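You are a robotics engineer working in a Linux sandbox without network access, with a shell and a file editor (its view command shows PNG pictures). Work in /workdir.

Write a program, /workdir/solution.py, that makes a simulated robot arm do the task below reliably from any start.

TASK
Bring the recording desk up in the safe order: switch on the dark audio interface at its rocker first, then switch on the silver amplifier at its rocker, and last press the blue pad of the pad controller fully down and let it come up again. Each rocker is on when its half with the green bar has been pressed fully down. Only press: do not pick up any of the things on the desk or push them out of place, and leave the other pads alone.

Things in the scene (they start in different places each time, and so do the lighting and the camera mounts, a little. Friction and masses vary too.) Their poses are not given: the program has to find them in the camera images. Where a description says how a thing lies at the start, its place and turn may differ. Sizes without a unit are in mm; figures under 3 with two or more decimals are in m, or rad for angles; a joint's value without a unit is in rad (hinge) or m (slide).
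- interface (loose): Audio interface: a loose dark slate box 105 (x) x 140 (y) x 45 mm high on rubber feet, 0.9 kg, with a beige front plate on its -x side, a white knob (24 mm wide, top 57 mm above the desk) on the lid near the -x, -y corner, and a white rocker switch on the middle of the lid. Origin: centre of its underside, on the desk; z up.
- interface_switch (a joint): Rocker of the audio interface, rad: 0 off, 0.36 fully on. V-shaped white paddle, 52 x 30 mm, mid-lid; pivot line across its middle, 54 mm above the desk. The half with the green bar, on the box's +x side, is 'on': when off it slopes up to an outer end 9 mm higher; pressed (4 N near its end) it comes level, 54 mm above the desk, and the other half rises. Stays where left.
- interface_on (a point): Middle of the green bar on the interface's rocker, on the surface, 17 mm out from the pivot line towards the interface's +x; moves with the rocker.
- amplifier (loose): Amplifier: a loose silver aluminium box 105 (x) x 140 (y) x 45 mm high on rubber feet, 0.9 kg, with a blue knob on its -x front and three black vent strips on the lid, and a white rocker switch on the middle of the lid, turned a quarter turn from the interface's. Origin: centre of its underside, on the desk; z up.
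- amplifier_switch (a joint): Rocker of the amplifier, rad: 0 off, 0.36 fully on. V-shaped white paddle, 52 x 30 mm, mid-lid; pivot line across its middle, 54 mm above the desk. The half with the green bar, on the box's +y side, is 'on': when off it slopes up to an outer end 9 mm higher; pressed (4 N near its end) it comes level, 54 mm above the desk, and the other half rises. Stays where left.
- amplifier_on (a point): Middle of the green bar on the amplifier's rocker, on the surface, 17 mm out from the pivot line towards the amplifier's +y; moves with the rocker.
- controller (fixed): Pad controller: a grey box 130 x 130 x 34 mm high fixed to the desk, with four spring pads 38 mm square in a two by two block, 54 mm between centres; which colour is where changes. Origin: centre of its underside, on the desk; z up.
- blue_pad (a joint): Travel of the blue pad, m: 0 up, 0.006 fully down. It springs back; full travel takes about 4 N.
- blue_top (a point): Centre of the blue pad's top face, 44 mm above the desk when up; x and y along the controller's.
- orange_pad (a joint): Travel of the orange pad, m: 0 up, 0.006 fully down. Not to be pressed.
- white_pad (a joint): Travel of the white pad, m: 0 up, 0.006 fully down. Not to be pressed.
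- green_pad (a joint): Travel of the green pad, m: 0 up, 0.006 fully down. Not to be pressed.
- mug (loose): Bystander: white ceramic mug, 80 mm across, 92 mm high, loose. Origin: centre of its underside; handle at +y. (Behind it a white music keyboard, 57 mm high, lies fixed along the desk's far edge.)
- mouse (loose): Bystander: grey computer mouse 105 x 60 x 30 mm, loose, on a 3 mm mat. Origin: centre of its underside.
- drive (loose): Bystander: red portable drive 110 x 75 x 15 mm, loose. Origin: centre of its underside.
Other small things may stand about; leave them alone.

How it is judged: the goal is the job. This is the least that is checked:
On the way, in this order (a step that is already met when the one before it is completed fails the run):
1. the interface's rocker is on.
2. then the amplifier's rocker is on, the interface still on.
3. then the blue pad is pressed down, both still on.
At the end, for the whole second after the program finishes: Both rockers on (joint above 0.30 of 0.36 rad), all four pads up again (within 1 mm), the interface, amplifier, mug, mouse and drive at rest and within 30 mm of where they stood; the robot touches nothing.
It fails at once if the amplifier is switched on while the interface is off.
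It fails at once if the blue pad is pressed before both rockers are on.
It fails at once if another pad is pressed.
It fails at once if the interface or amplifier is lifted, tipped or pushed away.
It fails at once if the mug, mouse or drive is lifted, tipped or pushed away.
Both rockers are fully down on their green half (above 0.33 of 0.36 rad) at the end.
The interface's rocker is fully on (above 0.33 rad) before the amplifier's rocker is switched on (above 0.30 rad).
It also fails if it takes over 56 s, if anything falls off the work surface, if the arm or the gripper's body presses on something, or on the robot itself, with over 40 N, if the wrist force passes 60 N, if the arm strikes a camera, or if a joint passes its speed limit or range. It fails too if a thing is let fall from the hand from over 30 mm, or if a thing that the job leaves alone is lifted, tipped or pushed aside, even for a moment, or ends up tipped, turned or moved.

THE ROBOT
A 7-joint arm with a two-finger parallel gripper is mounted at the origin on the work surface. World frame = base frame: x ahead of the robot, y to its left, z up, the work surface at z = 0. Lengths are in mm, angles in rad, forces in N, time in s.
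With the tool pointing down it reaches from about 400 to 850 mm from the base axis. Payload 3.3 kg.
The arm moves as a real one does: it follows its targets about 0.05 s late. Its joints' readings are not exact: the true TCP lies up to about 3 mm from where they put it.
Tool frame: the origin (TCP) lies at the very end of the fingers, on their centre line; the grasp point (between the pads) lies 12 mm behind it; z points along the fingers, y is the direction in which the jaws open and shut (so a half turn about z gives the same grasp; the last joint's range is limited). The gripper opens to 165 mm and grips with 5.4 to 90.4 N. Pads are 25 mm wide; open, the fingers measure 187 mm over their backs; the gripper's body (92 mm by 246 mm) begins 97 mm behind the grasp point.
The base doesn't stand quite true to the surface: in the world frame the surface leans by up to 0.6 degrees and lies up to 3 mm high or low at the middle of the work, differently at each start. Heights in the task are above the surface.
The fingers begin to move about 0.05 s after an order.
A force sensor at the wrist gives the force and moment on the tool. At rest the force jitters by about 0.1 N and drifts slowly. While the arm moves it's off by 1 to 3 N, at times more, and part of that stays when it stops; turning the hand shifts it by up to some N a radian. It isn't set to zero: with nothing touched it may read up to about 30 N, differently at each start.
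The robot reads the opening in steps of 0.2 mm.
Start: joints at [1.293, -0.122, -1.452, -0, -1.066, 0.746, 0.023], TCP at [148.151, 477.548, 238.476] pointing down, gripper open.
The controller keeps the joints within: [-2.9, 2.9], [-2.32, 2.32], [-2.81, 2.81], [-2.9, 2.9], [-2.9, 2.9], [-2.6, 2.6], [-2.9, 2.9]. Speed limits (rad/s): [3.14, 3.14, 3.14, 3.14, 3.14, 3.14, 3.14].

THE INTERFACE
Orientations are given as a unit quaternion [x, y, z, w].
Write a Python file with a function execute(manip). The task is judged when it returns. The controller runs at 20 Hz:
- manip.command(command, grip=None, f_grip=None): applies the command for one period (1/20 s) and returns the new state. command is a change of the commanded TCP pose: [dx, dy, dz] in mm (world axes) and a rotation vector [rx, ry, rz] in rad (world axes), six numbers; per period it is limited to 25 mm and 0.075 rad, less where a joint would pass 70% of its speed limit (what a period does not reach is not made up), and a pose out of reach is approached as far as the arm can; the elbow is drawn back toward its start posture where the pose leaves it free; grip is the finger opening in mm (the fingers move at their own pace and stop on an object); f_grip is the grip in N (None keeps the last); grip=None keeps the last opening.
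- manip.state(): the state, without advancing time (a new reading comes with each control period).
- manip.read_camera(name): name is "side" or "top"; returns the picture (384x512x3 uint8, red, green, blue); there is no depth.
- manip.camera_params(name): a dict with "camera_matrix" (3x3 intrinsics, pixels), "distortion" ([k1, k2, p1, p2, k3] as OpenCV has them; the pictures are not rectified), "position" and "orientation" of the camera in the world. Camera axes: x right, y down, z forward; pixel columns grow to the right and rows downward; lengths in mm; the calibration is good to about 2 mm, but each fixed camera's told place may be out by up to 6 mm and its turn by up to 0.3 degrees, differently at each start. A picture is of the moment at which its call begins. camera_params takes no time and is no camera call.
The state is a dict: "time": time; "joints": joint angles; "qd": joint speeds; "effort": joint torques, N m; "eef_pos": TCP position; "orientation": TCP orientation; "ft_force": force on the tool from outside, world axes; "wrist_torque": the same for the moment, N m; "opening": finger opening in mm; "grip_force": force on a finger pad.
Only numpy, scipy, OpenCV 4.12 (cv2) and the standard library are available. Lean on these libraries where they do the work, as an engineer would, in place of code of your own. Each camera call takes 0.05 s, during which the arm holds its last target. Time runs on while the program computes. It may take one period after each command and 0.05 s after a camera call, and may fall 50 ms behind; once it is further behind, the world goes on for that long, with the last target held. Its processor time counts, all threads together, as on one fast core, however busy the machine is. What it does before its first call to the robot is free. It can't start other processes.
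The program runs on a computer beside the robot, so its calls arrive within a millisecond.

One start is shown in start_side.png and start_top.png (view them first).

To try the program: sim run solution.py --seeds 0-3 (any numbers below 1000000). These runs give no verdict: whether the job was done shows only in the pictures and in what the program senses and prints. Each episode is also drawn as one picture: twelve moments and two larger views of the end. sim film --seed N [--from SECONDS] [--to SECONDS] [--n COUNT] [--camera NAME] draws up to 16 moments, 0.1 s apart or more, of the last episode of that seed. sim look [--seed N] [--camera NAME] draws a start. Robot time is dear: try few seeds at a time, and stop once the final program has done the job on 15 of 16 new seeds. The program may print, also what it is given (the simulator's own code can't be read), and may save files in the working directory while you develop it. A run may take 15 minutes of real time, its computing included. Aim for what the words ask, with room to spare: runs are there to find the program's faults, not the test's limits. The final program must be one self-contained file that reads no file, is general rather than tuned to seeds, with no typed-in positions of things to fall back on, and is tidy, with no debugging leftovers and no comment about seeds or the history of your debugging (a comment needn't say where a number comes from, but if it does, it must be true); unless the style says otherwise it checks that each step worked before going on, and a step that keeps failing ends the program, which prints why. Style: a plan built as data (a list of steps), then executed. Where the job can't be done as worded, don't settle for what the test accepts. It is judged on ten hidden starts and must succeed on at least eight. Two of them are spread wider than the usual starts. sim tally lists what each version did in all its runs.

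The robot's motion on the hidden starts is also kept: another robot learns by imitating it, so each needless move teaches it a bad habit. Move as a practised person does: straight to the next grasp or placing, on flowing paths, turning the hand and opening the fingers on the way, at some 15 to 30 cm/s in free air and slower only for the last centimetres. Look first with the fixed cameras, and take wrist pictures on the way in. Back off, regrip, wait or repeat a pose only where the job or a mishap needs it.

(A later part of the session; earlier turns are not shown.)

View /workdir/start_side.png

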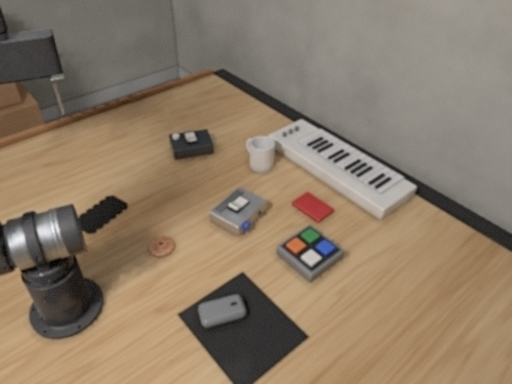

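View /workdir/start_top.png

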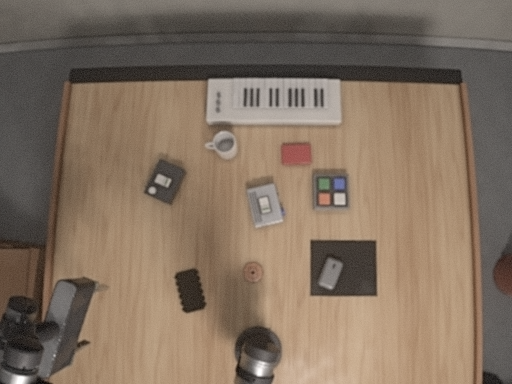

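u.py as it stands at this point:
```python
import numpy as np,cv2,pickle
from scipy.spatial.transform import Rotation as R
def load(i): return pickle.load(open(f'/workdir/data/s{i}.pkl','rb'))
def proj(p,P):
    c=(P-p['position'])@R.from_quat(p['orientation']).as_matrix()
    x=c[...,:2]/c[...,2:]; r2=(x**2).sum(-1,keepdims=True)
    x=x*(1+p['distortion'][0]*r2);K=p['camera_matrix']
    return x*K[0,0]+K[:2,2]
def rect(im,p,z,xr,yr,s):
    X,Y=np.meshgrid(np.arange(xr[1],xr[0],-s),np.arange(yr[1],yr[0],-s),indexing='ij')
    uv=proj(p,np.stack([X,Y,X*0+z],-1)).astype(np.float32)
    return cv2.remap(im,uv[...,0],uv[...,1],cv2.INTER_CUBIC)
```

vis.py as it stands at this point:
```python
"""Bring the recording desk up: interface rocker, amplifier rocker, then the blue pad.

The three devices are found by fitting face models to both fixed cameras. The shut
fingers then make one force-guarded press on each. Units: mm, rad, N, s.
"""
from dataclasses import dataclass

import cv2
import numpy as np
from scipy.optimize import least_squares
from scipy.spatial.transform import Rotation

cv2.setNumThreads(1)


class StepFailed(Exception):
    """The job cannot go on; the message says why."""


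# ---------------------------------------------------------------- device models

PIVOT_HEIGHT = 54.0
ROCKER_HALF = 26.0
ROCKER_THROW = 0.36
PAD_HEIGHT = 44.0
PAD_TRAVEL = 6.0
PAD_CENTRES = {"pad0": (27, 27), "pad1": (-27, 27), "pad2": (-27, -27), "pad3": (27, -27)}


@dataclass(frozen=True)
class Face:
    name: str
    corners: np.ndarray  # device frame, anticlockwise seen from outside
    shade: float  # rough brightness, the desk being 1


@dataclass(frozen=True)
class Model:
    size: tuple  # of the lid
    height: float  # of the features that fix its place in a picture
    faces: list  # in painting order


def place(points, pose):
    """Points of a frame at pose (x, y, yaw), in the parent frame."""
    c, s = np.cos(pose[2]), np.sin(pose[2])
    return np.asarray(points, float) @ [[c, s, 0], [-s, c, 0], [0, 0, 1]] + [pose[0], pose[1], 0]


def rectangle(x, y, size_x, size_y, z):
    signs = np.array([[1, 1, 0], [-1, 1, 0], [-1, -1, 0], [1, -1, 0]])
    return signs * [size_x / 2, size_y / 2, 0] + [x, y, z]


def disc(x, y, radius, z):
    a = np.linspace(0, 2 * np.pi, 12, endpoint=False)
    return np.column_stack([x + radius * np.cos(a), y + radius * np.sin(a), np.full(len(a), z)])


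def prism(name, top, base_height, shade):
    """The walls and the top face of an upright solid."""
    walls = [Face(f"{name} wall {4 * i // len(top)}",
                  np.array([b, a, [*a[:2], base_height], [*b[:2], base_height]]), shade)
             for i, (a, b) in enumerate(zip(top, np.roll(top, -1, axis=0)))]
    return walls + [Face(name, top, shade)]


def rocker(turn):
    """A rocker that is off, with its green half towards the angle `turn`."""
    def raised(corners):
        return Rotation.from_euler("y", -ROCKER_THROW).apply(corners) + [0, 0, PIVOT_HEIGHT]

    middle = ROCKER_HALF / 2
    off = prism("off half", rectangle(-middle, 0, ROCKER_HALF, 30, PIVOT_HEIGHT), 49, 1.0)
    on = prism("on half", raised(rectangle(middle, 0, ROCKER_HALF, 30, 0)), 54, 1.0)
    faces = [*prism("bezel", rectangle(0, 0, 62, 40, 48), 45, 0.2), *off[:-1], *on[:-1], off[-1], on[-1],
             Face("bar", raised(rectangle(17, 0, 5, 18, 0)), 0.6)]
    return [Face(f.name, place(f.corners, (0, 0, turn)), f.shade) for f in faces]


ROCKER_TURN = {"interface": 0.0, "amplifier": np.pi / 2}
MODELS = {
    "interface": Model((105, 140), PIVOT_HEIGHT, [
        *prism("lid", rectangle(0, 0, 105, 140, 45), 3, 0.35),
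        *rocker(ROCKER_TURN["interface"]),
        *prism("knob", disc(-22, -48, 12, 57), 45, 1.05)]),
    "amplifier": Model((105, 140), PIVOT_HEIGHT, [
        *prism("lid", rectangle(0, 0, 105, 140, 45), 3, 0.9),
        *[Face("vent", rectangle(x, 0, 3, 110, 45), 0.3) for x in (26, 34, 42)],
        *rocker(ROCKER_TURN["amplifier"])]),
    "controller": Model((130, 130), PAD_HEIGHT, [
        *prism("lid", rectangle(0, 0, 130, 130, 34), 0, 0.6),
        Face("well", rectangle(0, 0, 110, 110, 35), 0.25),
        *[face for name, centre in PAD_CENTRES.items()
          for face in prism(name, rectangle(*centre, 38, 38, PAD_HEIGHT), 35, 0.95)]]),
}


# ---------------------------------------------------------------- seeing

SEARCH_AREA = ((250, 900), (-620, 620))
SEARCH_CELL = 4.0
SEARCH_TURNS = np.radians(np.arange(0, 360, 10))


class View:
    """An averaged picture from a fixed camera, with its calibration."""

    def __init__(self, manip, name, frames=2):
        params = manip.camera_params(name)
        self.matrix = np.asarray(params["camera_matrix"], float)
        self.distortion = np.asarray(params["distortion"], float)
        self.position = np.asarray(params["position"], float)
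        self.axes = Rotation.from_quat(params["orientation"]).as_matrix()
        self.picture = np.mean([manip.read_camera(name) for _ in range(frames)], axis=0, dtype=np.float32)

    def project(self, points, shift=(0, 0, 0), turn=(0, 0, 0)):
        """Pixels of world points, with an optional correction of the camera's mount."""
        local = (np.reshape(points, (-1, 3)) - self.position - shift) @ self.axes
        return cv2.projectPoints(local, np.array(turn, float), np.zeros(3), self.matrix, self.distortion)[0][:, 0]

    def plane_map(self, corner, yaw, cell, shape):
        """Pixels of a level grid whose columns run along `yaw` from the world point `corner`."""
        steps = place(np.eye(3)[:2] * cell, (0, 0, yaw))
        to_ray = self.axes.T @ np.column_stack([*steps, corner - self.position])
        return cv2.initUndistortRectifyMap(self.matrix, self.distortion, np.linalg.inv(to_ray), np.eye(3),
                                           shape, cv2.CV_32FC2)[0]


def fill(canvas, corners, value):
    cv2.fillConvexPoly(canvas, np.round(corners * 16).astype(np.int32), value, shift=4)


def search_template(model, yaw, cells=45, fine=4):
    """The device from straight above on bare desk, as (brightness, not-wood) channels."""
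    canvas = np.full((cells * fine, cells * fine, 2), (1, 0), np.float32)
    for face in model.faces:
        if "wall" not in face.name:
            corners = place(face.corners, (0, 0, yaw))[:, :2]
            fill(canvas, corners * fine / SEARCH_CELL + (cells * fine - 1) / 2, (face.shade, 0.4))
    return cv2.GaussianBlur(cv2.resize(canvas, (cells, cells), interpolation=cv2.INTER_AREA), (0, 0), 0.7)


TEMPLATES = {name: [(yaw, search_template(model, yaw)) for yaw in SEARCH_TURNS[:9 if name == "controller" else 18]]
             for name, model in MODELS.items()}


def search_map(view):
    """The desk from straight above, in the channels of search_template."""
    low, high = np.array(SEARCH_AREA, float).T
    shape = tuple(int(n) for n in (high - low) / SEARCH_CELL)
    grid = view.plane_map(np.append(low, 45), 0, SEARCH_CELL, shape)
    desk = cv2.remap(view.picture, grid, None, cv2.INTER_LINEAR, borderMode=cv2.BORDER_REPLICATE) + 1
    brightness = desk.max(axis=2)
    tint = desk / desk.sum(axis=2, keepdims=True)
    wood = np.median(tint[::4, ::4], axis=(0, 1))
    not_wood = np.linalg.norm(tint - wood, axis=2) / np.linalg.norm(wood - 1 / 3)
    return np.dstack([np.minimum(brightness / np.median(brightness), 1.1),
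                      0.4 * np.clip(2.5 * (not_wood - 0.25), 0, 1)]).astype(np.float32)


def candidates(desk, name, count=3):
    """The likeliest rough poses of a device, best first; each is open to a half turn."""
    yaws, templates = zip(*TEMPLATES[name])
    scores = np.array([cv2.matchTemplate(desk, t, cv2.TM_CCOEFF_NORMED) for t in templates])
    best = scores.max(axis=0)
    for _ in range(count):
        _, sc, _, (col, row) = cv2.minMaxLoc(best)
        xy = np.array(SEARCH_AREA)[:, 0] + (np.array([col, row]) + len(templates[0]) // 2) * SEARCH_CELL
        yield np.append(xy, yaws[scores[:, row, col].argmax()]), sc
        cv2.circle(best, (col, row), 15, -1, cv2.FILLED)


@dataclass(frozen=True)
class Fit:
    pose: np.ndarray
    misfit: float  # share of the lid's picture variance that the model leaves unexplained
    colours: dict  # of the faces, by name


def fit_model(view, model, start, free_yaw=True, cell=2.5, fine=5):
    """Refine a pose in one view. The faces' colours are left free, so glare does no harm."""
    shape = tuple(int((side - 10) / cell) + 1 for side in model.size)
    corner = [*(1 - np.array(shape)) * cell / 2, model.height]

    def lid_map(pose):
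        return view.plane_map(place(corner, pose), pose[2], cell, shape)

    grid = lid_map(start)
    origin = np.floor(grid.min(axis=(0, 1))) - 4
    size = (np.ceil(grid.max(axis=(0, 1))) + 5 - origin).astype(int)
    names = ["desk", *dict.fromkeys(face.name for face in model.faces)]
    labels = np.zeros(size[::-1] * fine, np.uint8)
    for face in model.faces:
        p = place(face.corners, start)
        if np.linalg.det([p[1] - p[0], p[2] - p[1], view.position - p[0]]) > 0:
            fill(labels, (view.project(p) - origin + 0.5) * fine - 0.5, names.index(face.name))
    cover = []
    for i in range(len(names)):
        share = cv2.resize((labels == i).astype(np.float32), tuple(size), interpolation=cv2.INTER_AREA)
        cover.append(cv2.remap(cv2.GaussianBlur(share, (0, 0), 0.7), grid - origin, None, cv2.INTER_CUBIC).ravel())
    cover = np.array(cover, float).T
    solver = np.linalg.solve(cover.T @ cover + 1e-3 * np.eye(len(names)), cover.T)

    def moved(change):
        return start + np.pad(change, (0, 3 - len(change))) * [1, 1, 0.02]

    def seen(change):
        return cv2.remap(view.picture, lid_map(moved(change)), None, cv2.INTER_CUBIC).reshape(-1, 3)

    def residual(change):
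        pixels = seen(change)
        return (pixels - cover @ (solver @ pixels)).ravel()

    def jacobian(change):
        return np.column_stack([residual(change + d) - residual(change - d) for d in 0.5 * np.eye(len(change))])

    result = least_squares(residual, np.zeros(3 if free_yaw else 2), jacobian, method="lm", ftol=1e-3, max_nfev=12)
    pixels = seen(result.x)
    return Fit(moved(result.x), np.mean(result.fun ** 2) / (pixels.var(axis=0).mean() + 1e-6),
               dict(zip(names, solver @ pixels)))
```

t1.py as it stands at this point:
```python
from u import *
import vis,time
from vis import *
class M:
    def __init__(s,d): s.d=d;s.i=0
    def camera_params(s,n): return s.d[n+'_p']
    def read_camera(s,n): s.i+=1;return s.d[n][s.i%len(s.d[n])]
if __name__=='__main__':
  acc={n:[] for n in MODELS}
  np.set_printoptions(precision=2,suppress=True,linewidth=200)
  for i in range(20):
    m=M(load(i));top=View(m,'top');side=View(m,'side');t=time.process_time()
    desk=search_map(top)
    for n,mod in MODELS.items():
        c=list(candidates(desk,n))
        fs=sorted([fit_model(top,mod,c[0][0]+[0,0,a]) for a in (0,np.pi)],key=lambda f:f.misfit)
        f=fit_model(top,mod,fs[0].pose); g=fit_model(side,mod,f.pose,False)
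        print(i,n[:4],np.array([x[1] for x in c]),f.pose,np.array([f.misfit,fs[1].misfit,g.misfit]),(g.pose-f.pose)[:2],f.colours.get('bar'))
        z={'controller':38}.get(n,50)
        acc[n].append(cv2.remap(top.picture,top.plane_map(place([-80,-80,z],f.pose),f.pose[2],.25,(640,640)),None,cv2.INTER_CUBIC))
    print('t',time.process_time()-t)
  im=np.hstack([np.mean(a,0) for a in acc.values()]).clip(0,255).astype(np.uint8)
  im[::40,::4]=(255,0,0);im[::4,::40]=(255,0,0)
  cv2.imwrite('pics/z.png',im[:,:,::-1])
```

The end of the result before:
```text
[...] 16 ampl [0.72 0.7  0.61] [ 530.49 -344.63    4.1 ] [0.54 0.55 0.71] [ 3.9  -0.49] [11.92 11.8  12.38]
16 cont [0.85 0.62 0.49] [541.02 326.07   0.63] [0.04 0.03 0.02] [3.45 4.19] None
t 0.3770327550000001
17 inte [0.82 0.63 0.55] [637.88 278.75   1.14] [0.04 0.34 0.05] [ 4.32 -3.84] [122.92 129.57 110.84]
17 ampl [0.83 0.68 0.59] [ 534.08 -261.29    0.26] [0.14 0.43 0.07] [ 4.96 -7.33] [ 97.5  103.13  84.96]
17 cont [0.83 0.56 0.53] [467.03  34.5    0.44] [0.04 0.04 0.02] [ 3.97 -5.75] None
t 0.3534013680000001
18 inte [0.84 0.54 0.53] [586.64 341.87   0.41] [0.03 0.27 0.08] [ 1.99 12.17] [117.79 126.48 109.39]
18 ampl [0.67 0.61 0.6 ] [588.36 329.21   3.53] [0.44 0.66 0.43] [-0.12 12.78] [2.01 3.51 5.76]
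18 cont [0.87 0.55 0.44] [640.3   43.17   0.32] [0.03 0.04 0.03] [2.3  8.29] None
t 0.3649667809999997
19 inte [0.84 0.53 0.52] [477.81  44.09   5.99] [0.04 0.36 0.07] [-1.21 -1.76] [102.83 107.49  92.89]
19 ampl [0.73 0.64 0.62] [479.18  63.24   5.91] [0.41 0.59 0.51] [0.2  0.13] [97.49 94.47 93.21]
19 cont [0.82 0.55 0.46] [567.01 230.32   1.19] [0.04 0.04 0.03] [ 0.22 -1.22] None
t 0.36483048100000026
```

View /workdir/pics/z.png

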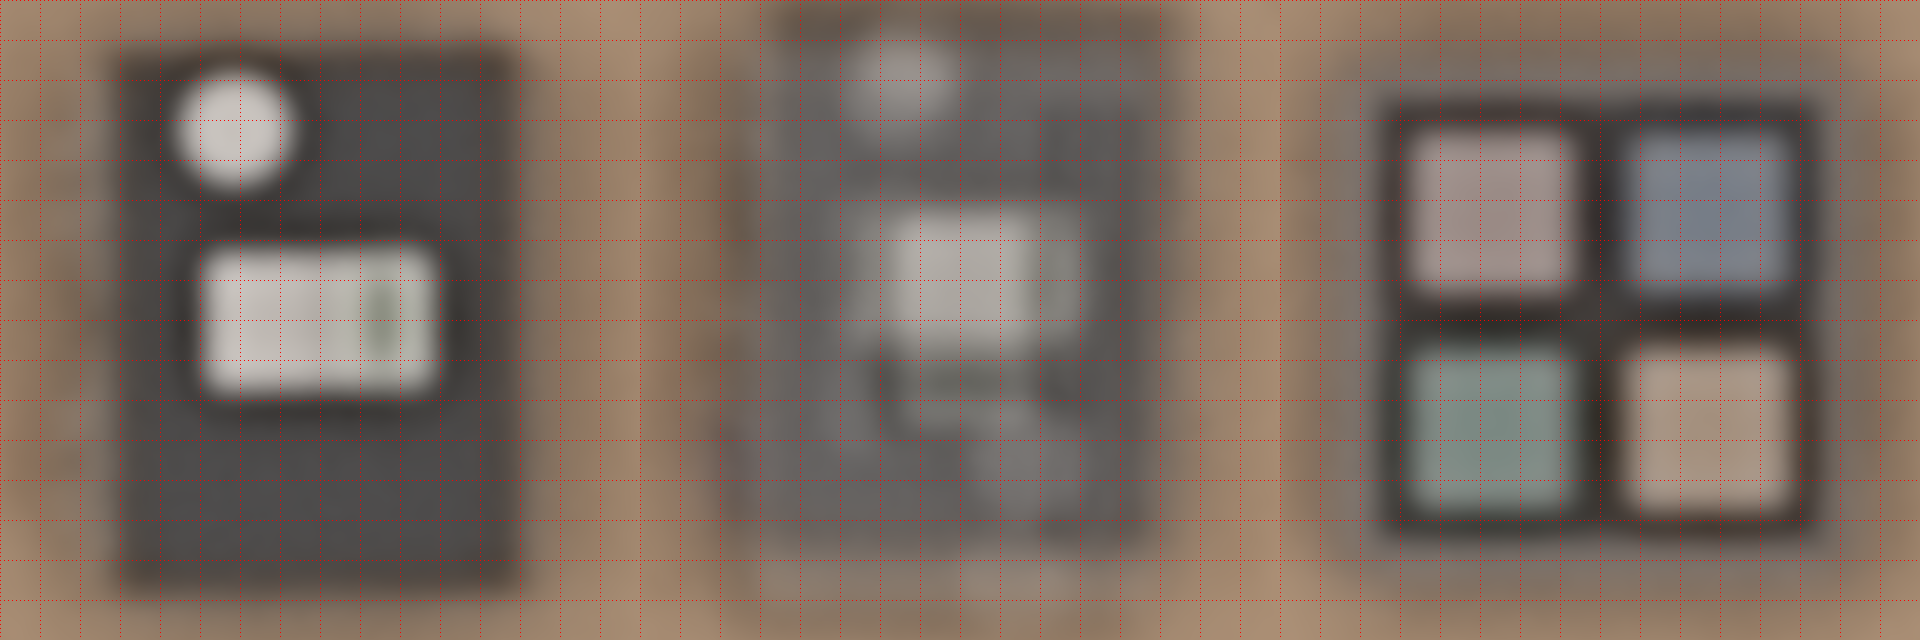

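```bash
cd /workdir; python3 - <<'E'
s=open('vis.py').read()
a=s.index('def candidates');b=s.index('@dataclass(frozen=True)\nclass Fit')
s=s[:a]+'''def candidates(desk, name, taken, count=6):
    """Likely rough poses of a device away from those `taken`, best first, each open to a half turn."""
    low = np.array(SEARCH_AREA)[:, 0]
    yaws, templates = zip(*TEMPLATES[name])
    margin = len(templates[0]) // 2
    scores = np.array([cv2.matchTemplate(desk, t, cv2.TM_CCOEFF_NORMED) for t in templates])
    best = scores.max(axis=0)
    for pose in taken:
        cv2.circle(best, ((pose[:2] - low) / SEARCH_CELL - margin).astype(int), 22, -1, cv2.FILLED)
    for _ in range(count):
        col, row = cv2.minMaxLoc(best)[3]
        yield np.append(low + (np.array([col, row]) + margin) * SEARCH_CELL, yaws[scores[:, row, col].argmax()])
        cv2.circle(best, (col, row), 12, -1, cv2.FILLED)


'''+s[b:]
s+='''

def find_device(view, desk, name, taken):
    model = MODELS[name]
    for rough in candidates(desk, name, taken):
        fit = min((fit_model(view, model, rough + [0, 0, turn]) for turn in (0, np.pi)), key=lambda f: f.misfit)
        fit = fit_model(view, model, fit.pose)
        if fit.misfit < 0.3:
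            return fit
        print('  rej',name,fit.pose,fit.misfit)
    raise StepFailed(f"cannot find the {name} in the top picture")
'''
open('vis.py','w').write(s)
s=open('t1.py').read()
a=s.index('    for n,mod');b=s.index("        z={")
s=s[:a]+'''    tk=[]
    for n in ('controller','interface','amplifier'):
        mod=MODELS[n];f=find_device(top,desk,n,tk);tk.append(f.pose);g=fit_model(side,mod,f.pose,False)
        if n[0]=='a':print(i,n[:4],f.pose,np.array([f.misfit,g.misfit]),(g.pose-f.pose)[:2],f.colours.get('bar'))
'''+s[b:].replace("    print('t',time.process_time()-t)\n","").replace("{'controller':38}","{'controller':35,'amplifier':46}")
open('t1.py','w').write(s)
E
OMP_NUM_THREADS=1 python3 t1.py
cat vis.py > ex.py; cat >> ex.py <<'E'
import pickle
def execute(manip):
    top=View(manip,'top');side=View(manip,'side');desk=search_map(top)
    f=find_device(top,desk,'interface',[]);g=fit_model(side,MODELS['interface'],f.pose,False)
    pose=(f.pose+g.pose)/2; tgt=place([21,0,0],pose)
    s=manip.state();p=s['eef_pos'].copy();r=Rotation.from_quat(s['orientation'])
    nat=np.arctan2(tgt[1],tgt[0])+np.pi
    yaw=nat+(pose[2]-nat+np.pi/4)%(np.pi/2)-np.pi/4
    r1=Rotation.from_euler('xz',[np.pi,yaw]);rv=(r1*r.inv()).as_rotvec()
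    log=[];shots=[]
    def go(q,n,rv=np.zeros(3),lin=False):
        nonlocal p
        u=np.linspace(0,1,n+1);u=u if lin else u*u*(3-2*u);d=q-p
        for k in np.diff(u):
            s=manip.command(np.r_[d*k,rv*k],0,20);p=p+d*k;log.append((p,s))
        return s
    def shot():
        go(p,6);shots.append((manip.state(),[manip.read_camera('top') for _ in range(2)],[manip.read_camera('side') for _ in range(2)]))
    go(tgt+[0,0,130],60,rv);shot();go(tgt+[0,0,75],15);shot()
    f0=manip.state()['ft_force'];t0=manip.state()['wrist_torque']
    np.set_printoptions(precision=2,suppress=True,linewidth=200)
    for i in range(60):
        s=go(p-[0,0,.6],1);F=s['ft_force']-f0
        print(p[2].round(1),s['eef_pos']-tgt,F,(s['wrist_torque']-t0)*1000)
        if F[2]>12:break
    for i in range(4):
        s=go(p,1);print(s['eef_pos']-tgt,s['ft_force']-f0,s['opening'],s['joints'])
    go(tgt+[0,0,130],15);shot()
    pickle.dump((log,shots,manip.camera_params('top'),manip.camera_params('side')),open('/workdir/data/ex.pkl','wb'))
E
sim run ex.py --seeds 5
```

View /workdir/pics/z.png

```text
  rej amplifier [ 703.89 -104.83    3.4 ] 0.4804121597971887
0 ampl [471.06 106.89   5.9 ] [0.21 0.14] [-8.68 -3.36] [115.75 123.09 106.17]
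1 ampl [ 572.01 -262.48    3.34] [0.11 0.42] [ 3.83 -6.26] [110.33 122.02 100.17]
2 ampl [474.11 -62.57   0.09] [0.2  0.19] [-1.78  4.37] [84.17 90.3  77.31]
3 ampl [ 618.2  -309.1     0.58] [0.12 0.37] [-3.01  0.63] [89.92 97.25 80.05]
  rej amplifier [696.78 -88.7   -0.05] 0.49567835527158255
4 ampl [537.    87.54   3.26] [0.16 0.12] [-2.2   2.98] [109.57 115.55  99.51]
  rej amplifier [ 705.83 -117.38    6.04] 0.5795872389718834
  rej amplifier [507.25 344.67   0.79] 0.3426855387075669
  rej amplifier [711.19 167.9    3.05] 0.684800570333147
  rej amplifier [715.5  214.49   3.17] 0.5652681538101572
  rej amplifier [ 335.73 -240.48    0.02] 0.8801722771960638
  rej amplifier [ 325.29 -344.75    2.28] 0.8922399019130173
seed 5: ran (10.03 s, 0.08 s of it while the program computed)
  peaks (forces smoothed over 0.04 s; joint_speed as a share of its limit): {'wrist_N': 14.59, 'joint_speed': 0.38}
  printed:
    74.4 [ 0.28 -0.34 75.78] [-0.07  0.23 -0.12] [ 0.07 18.83  8.4 ]
    73.8 [ 0.54 -0.46 75.79] [ 0.18 -0.11  0.14] [-4.09 -7.09  4.1 ]
    73.2 [ 0.75 -0.57 75.69] [ 0.28 -0.27  0.45] [-9.84 -6.11 -0.74]
    72.6 [ 0.7  -0.55 75.29] [ 0.08 -0.07  0.22] [-4.88  2.47 -1.73]
    72.0 [ 0.63 -0.51 74.68] [ 0.15 -0.13  0.13] [ 5.5  -1.17  7.73]
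    71.4 [ 0.56 -0.48 73.96] [ 0.19  0.04 -0.32] [ 1.1  -5.87  7.32]
    70.8 [ 0.5  -0.45 73.21] [ 0.13  0.13 -0.33] [-1.04  6.26  8.72]
    70.2 [ 0.45 -0.42 72.47] [ 0.06 -0.16 -0.29] [ 6.19  1.89 19.77]
    69.6 [ 0.4  -0.4  71.74] [ 0.14 -0.19 -0.35] [-7.64 -4.16  9.01]
    69.0 [ 0.36 -0.38 71.03] [ 0.21 -0.17 -0.47] [-9.81  4.8   6.58]
    68.4 [ 0.34 -0.37 70.35] [ 0.47 -0.03 -0.33] [-3.07 -3.59 -3.41]
    67.8 [ 0.32 -0.36 69.68] [-0.11 -0.3  -0.25] [ 5.34 10.33 -3.65]
    67.2 [ 0.31 -0.35 69.04] [ 0.09 -0.36 -0.13] [-10.44  -5.51  -0.84]
    66.6 [ 0.3  -0.35 68.39] [0.26 0.06 0.04] [  3.02 -13.79   2.77]
    66.0 [ 0.29 -0.34 67.77] [ 0.21 -0.14  0.26] [-5.84 -4.52 11.97]
    65.4 [ 0.28 -0.35 67.15] [-0.03 -0.31  0.3 ] [-14.31  -4.48   2.78]
    64.8 [ 0.28 -0.34 66.54] [-0.06 -0.23  0.17] [-9.72 -5.21  1.77]
    64.2 [ 0.28 -0.34 65.93] [-0.2  -0.14  0.15] [-0.91 -9.49  0.25]
    63.6 [ 0.28 -0.34 65.33] [-0.03 -0.16  0.26] [15.45 -5.8   4.82]
    63.0 [ 0.29 -0.34 64.73] [ 0.12 -0.12 -0.14] [-7.38  1.98 11.34]
    62.4 [ 0.28 -0.34 64.12] [ 0.31 -0.07 -0.02] [ 5.4  -5.85  7.34]
    61.8 [ 0.28 -0.34 63.52] [ 0.16 -0.02 -0.09] [11.35 -1.32  3.12]
    61.2 [ 0.29 -0.34 62.93] [ 0.15 -0.38 -0.01] [1.09 7.12 9.71]
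    60.6 [ 0.29 -0.34 62.33] [-0.29 -0.07 -0.09] [ 1.23 -4.86  3.25]
    60.0 [ 0.29 -0.35 61.73] [-0.19  0.06 -0.1 ] [-3.81 -3.82 -0.21]
    59.4 [ 0.29 -0.35 61.13] [-0.11 -0.09 -0.13] [-4.88 -5.83  1.32]
    58.8 [ 0.29 -0.34 60.53] [-0.01  0.06 -0.15] [ 8.83  4.33 13.06]
    58.2 [ 0.33 -0.34 60.09] [-0.19  0.48  2.62] [83.   82.77 -0.21]
    57.6 [ 0.34 -0.39 59.83] [-0.62 -0.09  3.2 ] [  3.42 197.38  11.28]
    57.0 [ 0.32 -0.48 59.39] [-0.88 -0.3   3.16] [-111.95  276.86    3.73]
    56.4 [ 0.23 -0.69 58.8 ] [-0.74  0.    3.36] [  2.54 208.96  16.02]
    55.8 [ 0.16 -0.86 58.12] [-0.7  -0.01  3.28] [-44.46 224.28  -0.57]
    55.2 [ 0.11 -1.01 57.43] [-0.76 -0.04  3.37] [-51.17 226.69  13.13]
    54.6 [ 0.04 -1.17 56.74] [-0.86 -0.39  3.56] [-36.39 188.66  -2.55]
    54.0 [-0.01 -1.29 56.05] [-0.93 -0.41  3.2 ] [-69.41 191.23  -3.91]
    53.4 [-0.05 -1.39 55.37] [-0.53 -0.45  2.99] [-52.85 173.64   1.14]
    52.8 [-0.09 -1.48 54.71] [-0.45  0.01  2.79] [-63.78 165.88  -3.46]
    52.2 [-0.12 -1.54 54.06] [-0.6  -0.28  2.82] [-71.8  159.32  -2.11]
    51.6 [-0.15 -1.6  53.42] [-0.56 -0.25  2.9 ] [-62.32 141.21   4.39]
    51.0 [-0.17 -1.64 52.8 ] [-0.34 -0.35  2.94] [-77.95 147.35  10.95]
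    50.4 [-0.17 -1.66 52.25] [-0.81 -0.33  4.03] [-16.72 161.94  -3.06]
    49.8 [-0.15 -1.64 51.83] [-1.31 -0.85  5.29] [-36.35 248.73   8.45]
    49.2 [-0.1  -1.63 51.64] [-2.3  -1.01  8.57] [-158.27  538.38   -4.01]
    48.6 [-0.1  -1.63 51.59] [-2.62 -1.01 10.74] [-107.04  656.21   15.3 ]
    48.0 [-0.08 -1.64 51.54] [-3.15 -0.87 13.17] [-30.27 780.2    1.19]
    [-0.08 -1.65 51.52] [-3.38 -0.62 14.06] 0.504 [-0.46  0.14 -1.56 -0.   -0.88  0.56 -0.12]
    [-0.08 -1.65 51.52] [-3.36 -0.69 14.08] 0.504 [-0.46  0.14 -1.56 -0.   -0.88  0.56 -0.12]
    [-0.08 -1.64 51.51] [-3.35 -0.72 14.14] 0.504 [-0.46  0.14 -1.56 -0.   -0.88  0.56 -0.12]
    [-0.08 -1.64 51.51] [-3.35 -0.65 14.17] 0.504 [-0.46  0.14 -1.56 -0.   -0.88  0.56 -0.12]
seed 5 drawn, picture: /workdir/pics/film_21_5.png
1 run
Traceback (most recent call last):
  File "/workdir/t1.py", line 16, in <module>
    mod=MODELS[n];f=find_device(top,desk,n,tk);tk.append(f.pose);g=fit_model(side,mod,f.pose,False)
                    ~~~~~~~~~~~^^^^^^^^^^^^^^^
  File "/workdir/vis.py", line 235, in find_device
    raise StepFailed(f"cannot find the {name} in the top picture")
vis.StepFailed: cannot find the amplifier in the top picture
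```

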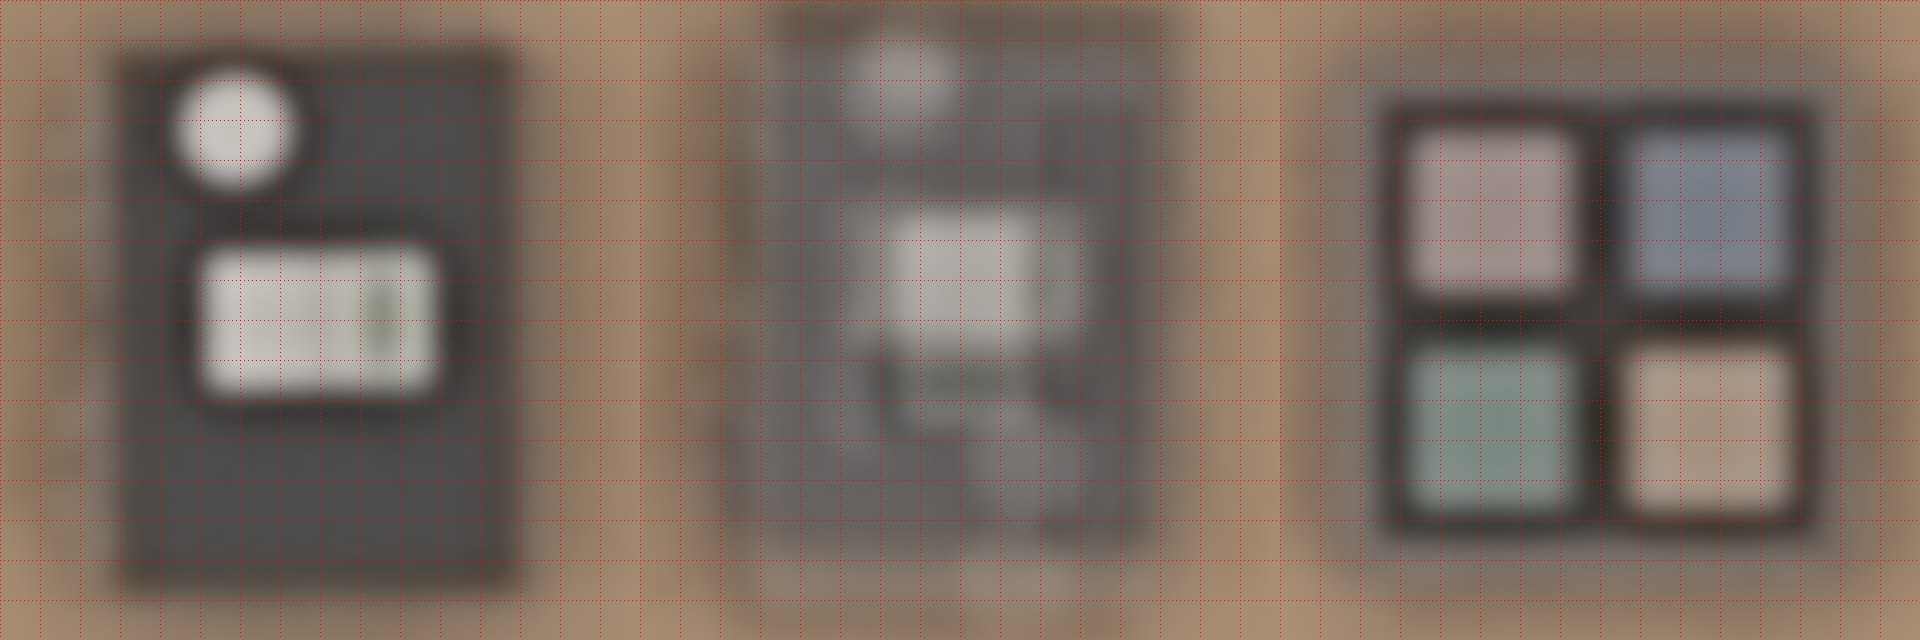

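```bash
cd /workdir; python3 - <<'E'
from u import *
log,shots,tp,sp=pickle.load(open('data/ex.pkl','rb'))
rows=[]
for k,p in((1,tp),(2,sp)):
    r=[]
    for sh in shots:
        im=np.mean(sh[k],0).astype(np.uint8);uv=proj(p,sh[0]['eef_pos']);o=(uv-[54,70 if k==2 else 54]).astype(int)
        c=cv2.resize(im[o[1]:o[1]+108,o[0]:o[0]+108],None,fx=6,fy=6,interpolation=cv2.INTER_CUBIC)
        Rr=R.from_quat(sh[0]['orientation'])
        for P in [(0,0,0)]+[(a*46,b*123,-109) for a in(-1,1) for b in(-1,1)]+[(a*12.5,b*11,0) for a in(-1,1) for b in(-1,1)]:
            q=proj(p,sh[0]['eef_pos']+Rr.apply(P));cv2.circle(c,((q-o+.5)*6).astype(int),2,(255,0,0),-1)
        r.append(c)
    rows.append(np.hstack(r))
cv2.imwrite('pics/h.png',np.vstack(rows)[:,:,::-1])
for p,s in log[:90:3]:print(p.round(1),(s['eef_pos']-p).round(1),(s['ft_force']-log[0][1]['ft_force']).round(1),s['opening'])
E
sed -i 's/fit.misfit < 0.3:/fit.misfit < 0.4:/' vis.py; OMP_NUM_THREADS=1 python3 t1.py
```

View /workdir/pics/h.png

View /workdir/pics/film_21_5.png

```text
[148.2 477.2 237.2] [-0.3  0.6  0.1] [0. 0. 0.] 165.31199999999998
[152.6 468.3 235.9] [-2.1  5.3  2.2] [-1.5  1.6  0. ] 136.58399999999997
[161.9 449.7 233.2] [-3.2  6.9  2.5] [-0.3  1.  -0.1] 97.27199999999999
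[175.4 422.6 229.3] [-4.   8.5  2.8] [-0.6  1.2 -0.9] 57.456
[192.7 387.9 224.3] [-4.9 10.4  3.3] [-0.9  1.6  0.8] 17.807999999999996
[213.2 346.9 218.4] [-5.7 12.1  3.6] [-1.9  1.3  0.8] 0.84
[236.2 300.7 211.8] [-6.3 13.5  3.9] [-2.3  1.4  0.6] 0.504
[261.3 250.4 204.6] [-6.8 14.5  4.2] [ 1.8 -0.7  0.4] 0.504
[287.9 197.1 196.9] [-7.2 15.3  4.4] [ 2.  -0.1 -0.5] 0.504
[315.4 141.9 189. ] [-7.5 15.7  4.5] [ 1.4  1.4 -0. ] 0.504
[343.3  86.  180.9] [-9.9 14.9  5. ] [1.9 0.1 0.2] 0.504
[371.   30.4 173. ] [-10.7  14.8   3.1] [ 1.2 -0.4  1.5] 0.504
[398.  -23.6 165.2] [-10.9  13.7   2.7] [ 1.5 -0.   0.6] 0.504
[423.6 -75.1 157.8] [-10.1  12.6   2.6] [ 1.  -0.5 -0.1] 0.504
[ 447.4 -122.8  150.9] [-9.  11.4  2.5] [ 0.6 -3.1 -0.5] 0.504
[ 468.8 -165.6  144.8] [-8.5  9.9  2.3] [ 3.5 -1.4  1.2] 0.504
[ 487.2 -202.5  139.5] [-7.7  8.1  2. ] [ 2.5 -0.7  0.1] 0.504
[ 502.1 -232.3  135.2] [-6.8  5.9  1.7] [ 2.6 -2.  -0.6] 0.504
[ 512.8 -253.9  132.1] [-5.6  3.4  1.4] [ 3.8 -2.3 -0.5] 0.504
[ 519.  -266.1  130.3] [-3.3  0.8  1.3] [ 3.  -2.6  0.5] 0.504
[ 520.2 -268.6  130. ] [-0.9 -1.2  1.1] [ 2.4 -1.4  0.2] 0.504
[ 520.2 -268.6  130. ] [-1.1  0.2  1.4] [ 1.6 -1.4 -0.1] 0.504
[ 520.2 -268.6  129.3] [0.3 1.  1.9] [ 2.1 -1.5 -0.2] 0.504
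[ 520.2 -268.6  120.4] [ 2.9 -0.6  7.1] [ 3.2 -1.1  1.5] 0.504
[ 520.2 -268.6  105.2] [ 1.5 -0.5  7.1] [ 1.8 -0.4 -0.1] 0.504
[ 520.2 -268.6   89.3] [ 0.2 -0.1  5.6] [ 2.2 -1.   0.4] 0.504
[ 520.2 -268.6   77.7] [-0.1 -0.1  3.4] [ 2.9 -0.7 -0.2] 0.504
[ 520.2 -268.6   75. ] [-0.1 -0.1  0.7] [ 2.3 -1.2 -0.5] 0.504
[ 520.2 -268.6   75. ] [ 0.2 -0.3  0.8] [ 2.5 -1.   0.2] 0.504
[ 520.2 -268.6   74.4] [ 0.3 -0.3  1.4] [ 2.2 -0.9 -0. ] 0.504
  rej amplifier [ 703.89 -104.83    3.4 ] 0.4804121597971887
0 ampl [471.06 106.89   5.9 ] [0.21 0.14] [-8.68 -3.36] [115.75 123.09 106.17]
1 ampl [ 572.01 -262.48    3.34] [0.11 0.42] [ 3.83 -6.26] [110.33 122.02 100.17]
2 ampl [474.11 -62.57   0.09] [0.2  0.19] [-1.78  4.37] [84.17 90.3  77.31]
3 ampl [ 618.2  -309.1     0.58] [0.12 0.37] [-3.01  0.63] [89.92 97.25 80.05]
  rej amplifier [696.78 -88.7   -0.05] 0.49567835527158255
4 ampl [537.    87.54   3.26] [0.16 0.12] [-2.2   2.98] [109.57 115.55  99.51]
  rej amplifier [ 705.83 -117.38    6.04] 0.5795872389718834
5 ampl [507.25 344.67   0.79] [0.34 0.1 ] [1.9  9.59] [ 98.96 108.21  92.6 ]
6 ampl [624.94 290.53   0.79] [0.12 0.06] [9.67 9.16] [85.83 89.59 75.11]
7 ampl [605.19  -5.03   0.29] [0.14 0.23] [0.26 6.33] [122.32 128.84 114.99]
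  rej amplifier [720.66 -48.17   0.05] 0.6811442045120043
8 ampl [ 530.85 -267.03    4.43] [0.12 0.15] [-4.29 -5.71] [103.79 112.98  93.24]
9 ampl [594.31  49.18   1.26] [0.12 0.09] [-14.83   0.88] [116.3  121.45 103.59]
10 ampl [433.88  34.69   3.55] [0.16 0.1 ] [-0.77  9.47] [104.73 108.52  95.64]
11 ampl [ 488.43 -205.51    4.07] [0.11 0.1 ] [ 7.88 -0.16] [126.9  134.59 113.94]
12 ampl [468.75  88.58   1.86] [0.24 0.16] [-7.43  0.62] [112.62 120.24 103.34]
13 ampl [549.05  66.19   3.37] [0.24 0.12] [-10.74  -2.57] [163.59 166.23 154.69]
  rej amplifier [688.13 102.33   0.85] 0.7476386581128943
14 ampl [ 521.73 -241.      3.33] [0.17 0.13] [-0.77 -5.81] [ 94.46 102.69  87.72]
15 ampl [ 518.34 -308.75    4.49] [0.16 0.19] [-5.67 -7.1 ] [131.42 132.96 118.05]
16 ampl [473.15 -42.92   1.02] [0.16 0.09] [6.49 5.94] [130.06 138.39 122.66]
17 ampl [ 534.08 -261.29    0.26] [0.14 0.07] [ 4.96 -7.33] [ 97.5  103.13  84.96]
18 ampl [ 511.48 -241.6     0.33] [0.21 0.16] [0.02 3.07] [122.14 130.79 113.44]
19 ampl [ 536.74 -157.97    3.12] [0.26 0.1 ] [-0.75 -5.08] [108.36 113.95 101.28]
```

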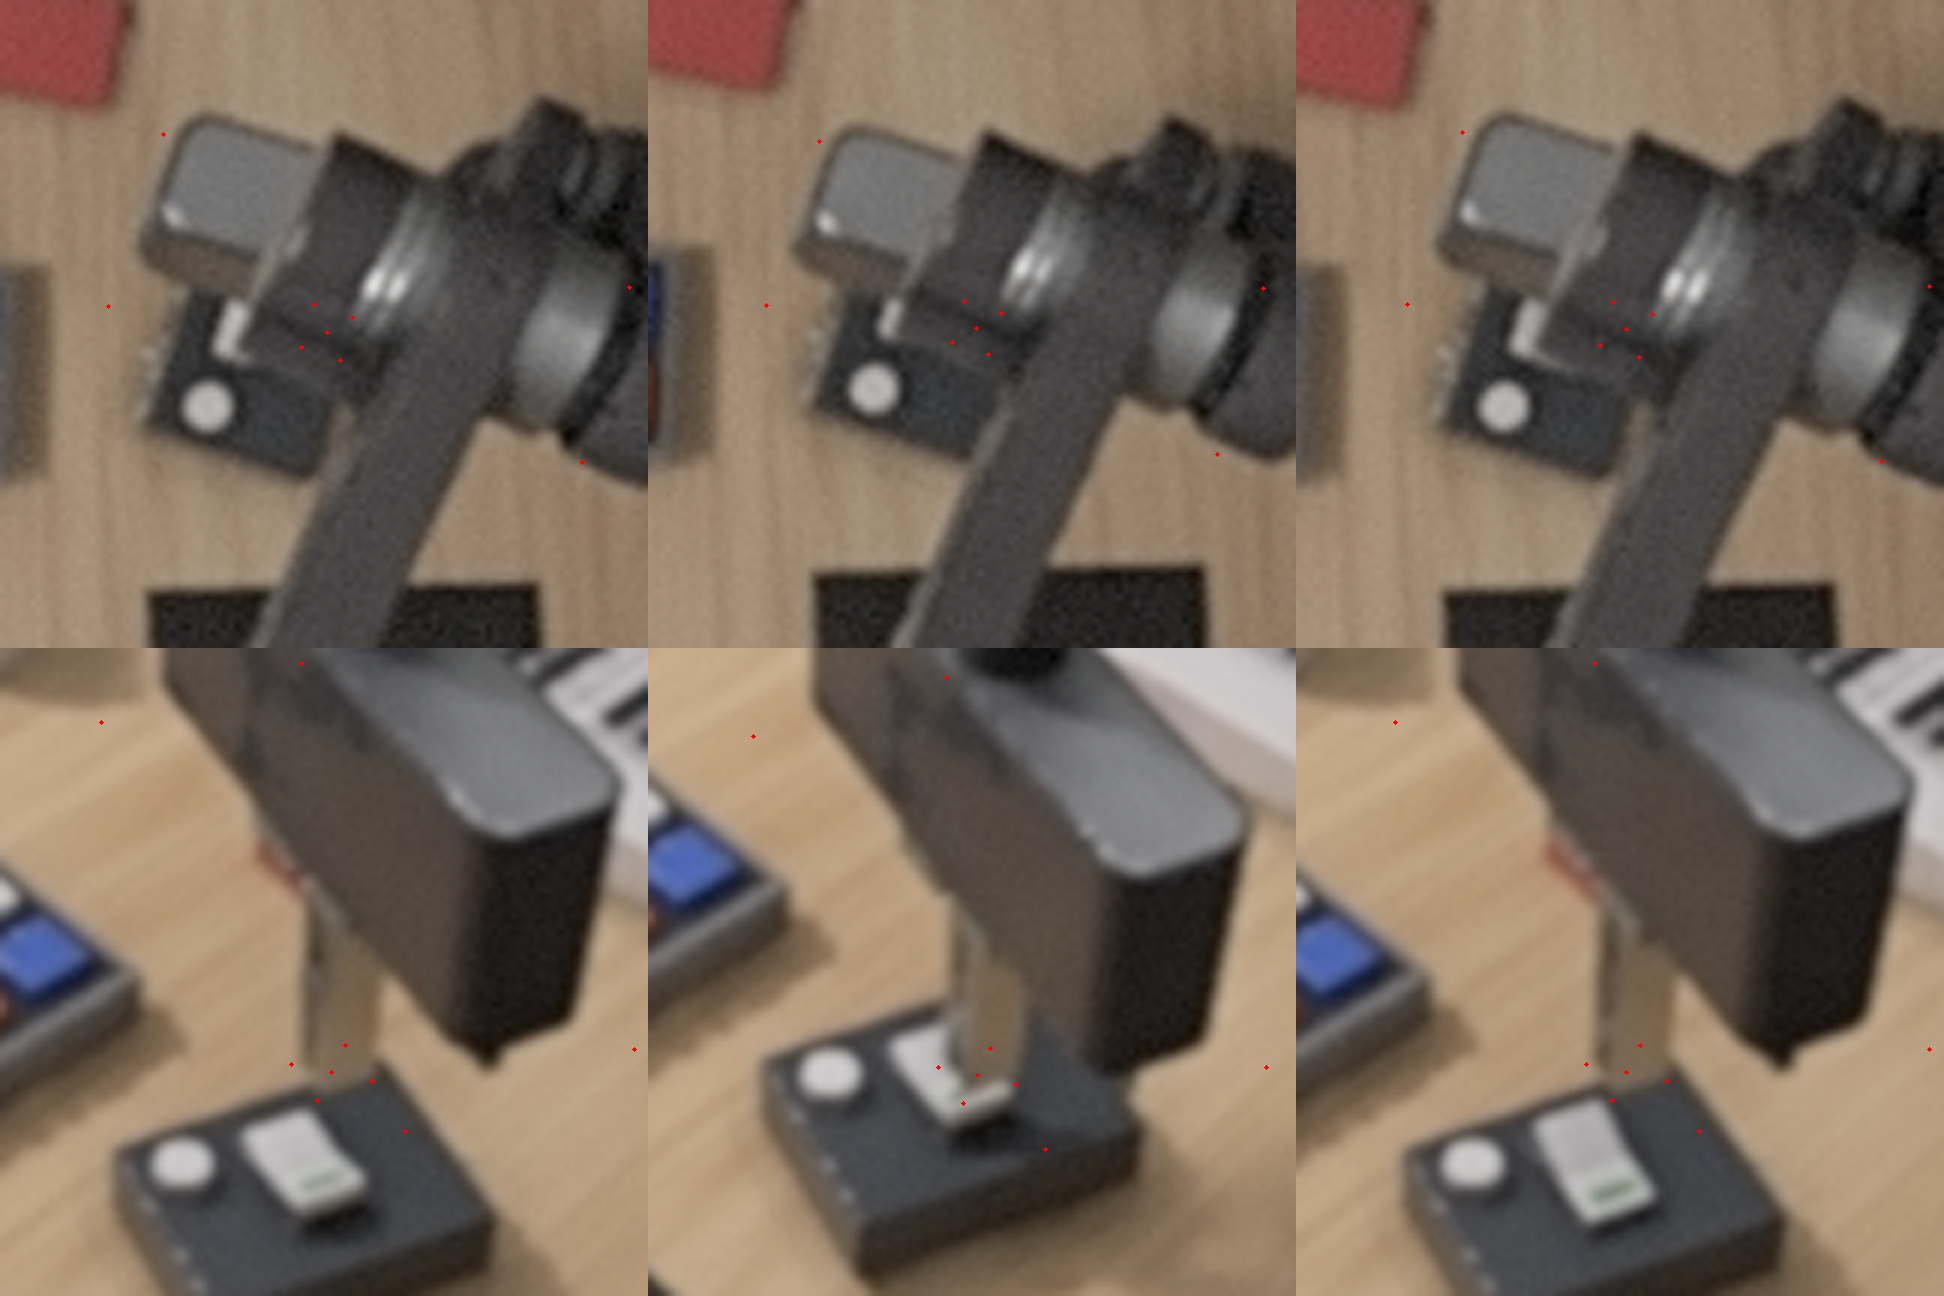

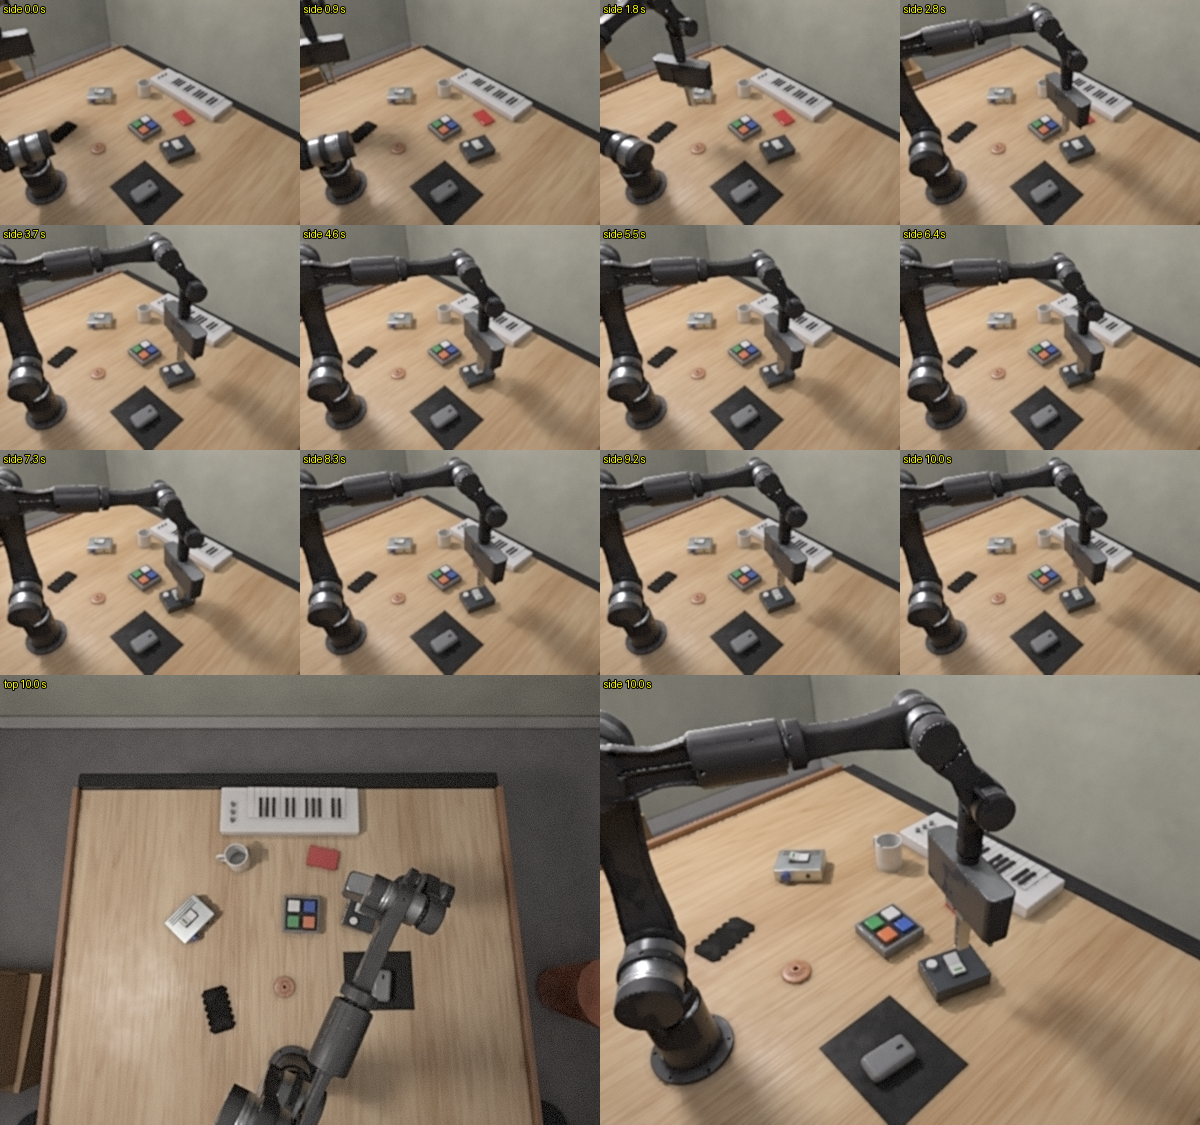

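```bash
cd /workdir; cat > t2.py <<'E'
from t1 import *
ims=[];P={}
for i in range(20):
    m=M(load(i));top=View(m,'top');desk=search_map(top);tk=[]
    for n in ('controller','interface','amplifier'):
        f=find_device(top,desk,n,tk);tk.append(f.pose);P[i,n]=f.pose
    ims.append(cv2.remap(top.picture,top.plane_map(place([-80,-80,45],f.pose),f.pose[2],.25,(640,640)),None,cv2.INTER_CUBIC))
pickle.dump(P,open('data/poses.pkl','wb'))
mean=np.mean(ims,0);mean[::40,::4]=(255,0,0);mean[::4,::40]=(255,0,0)
s=[cv2.resize(x,(160,160),interpolation=cv2.INTER_AREA) for x in ims]
cv2.imwrite('pics/z.png',np.hstack([mean,np.vstack([np.hstack(s[i:i+5]) for i in range(0,20,5)])]).clip(0,255).astype(np.uint8)[:,:,::-1])
E
OMP_NUM_THREADS=1 python3 t2.py >/dev/null
```

View /workdir/pics/z.png

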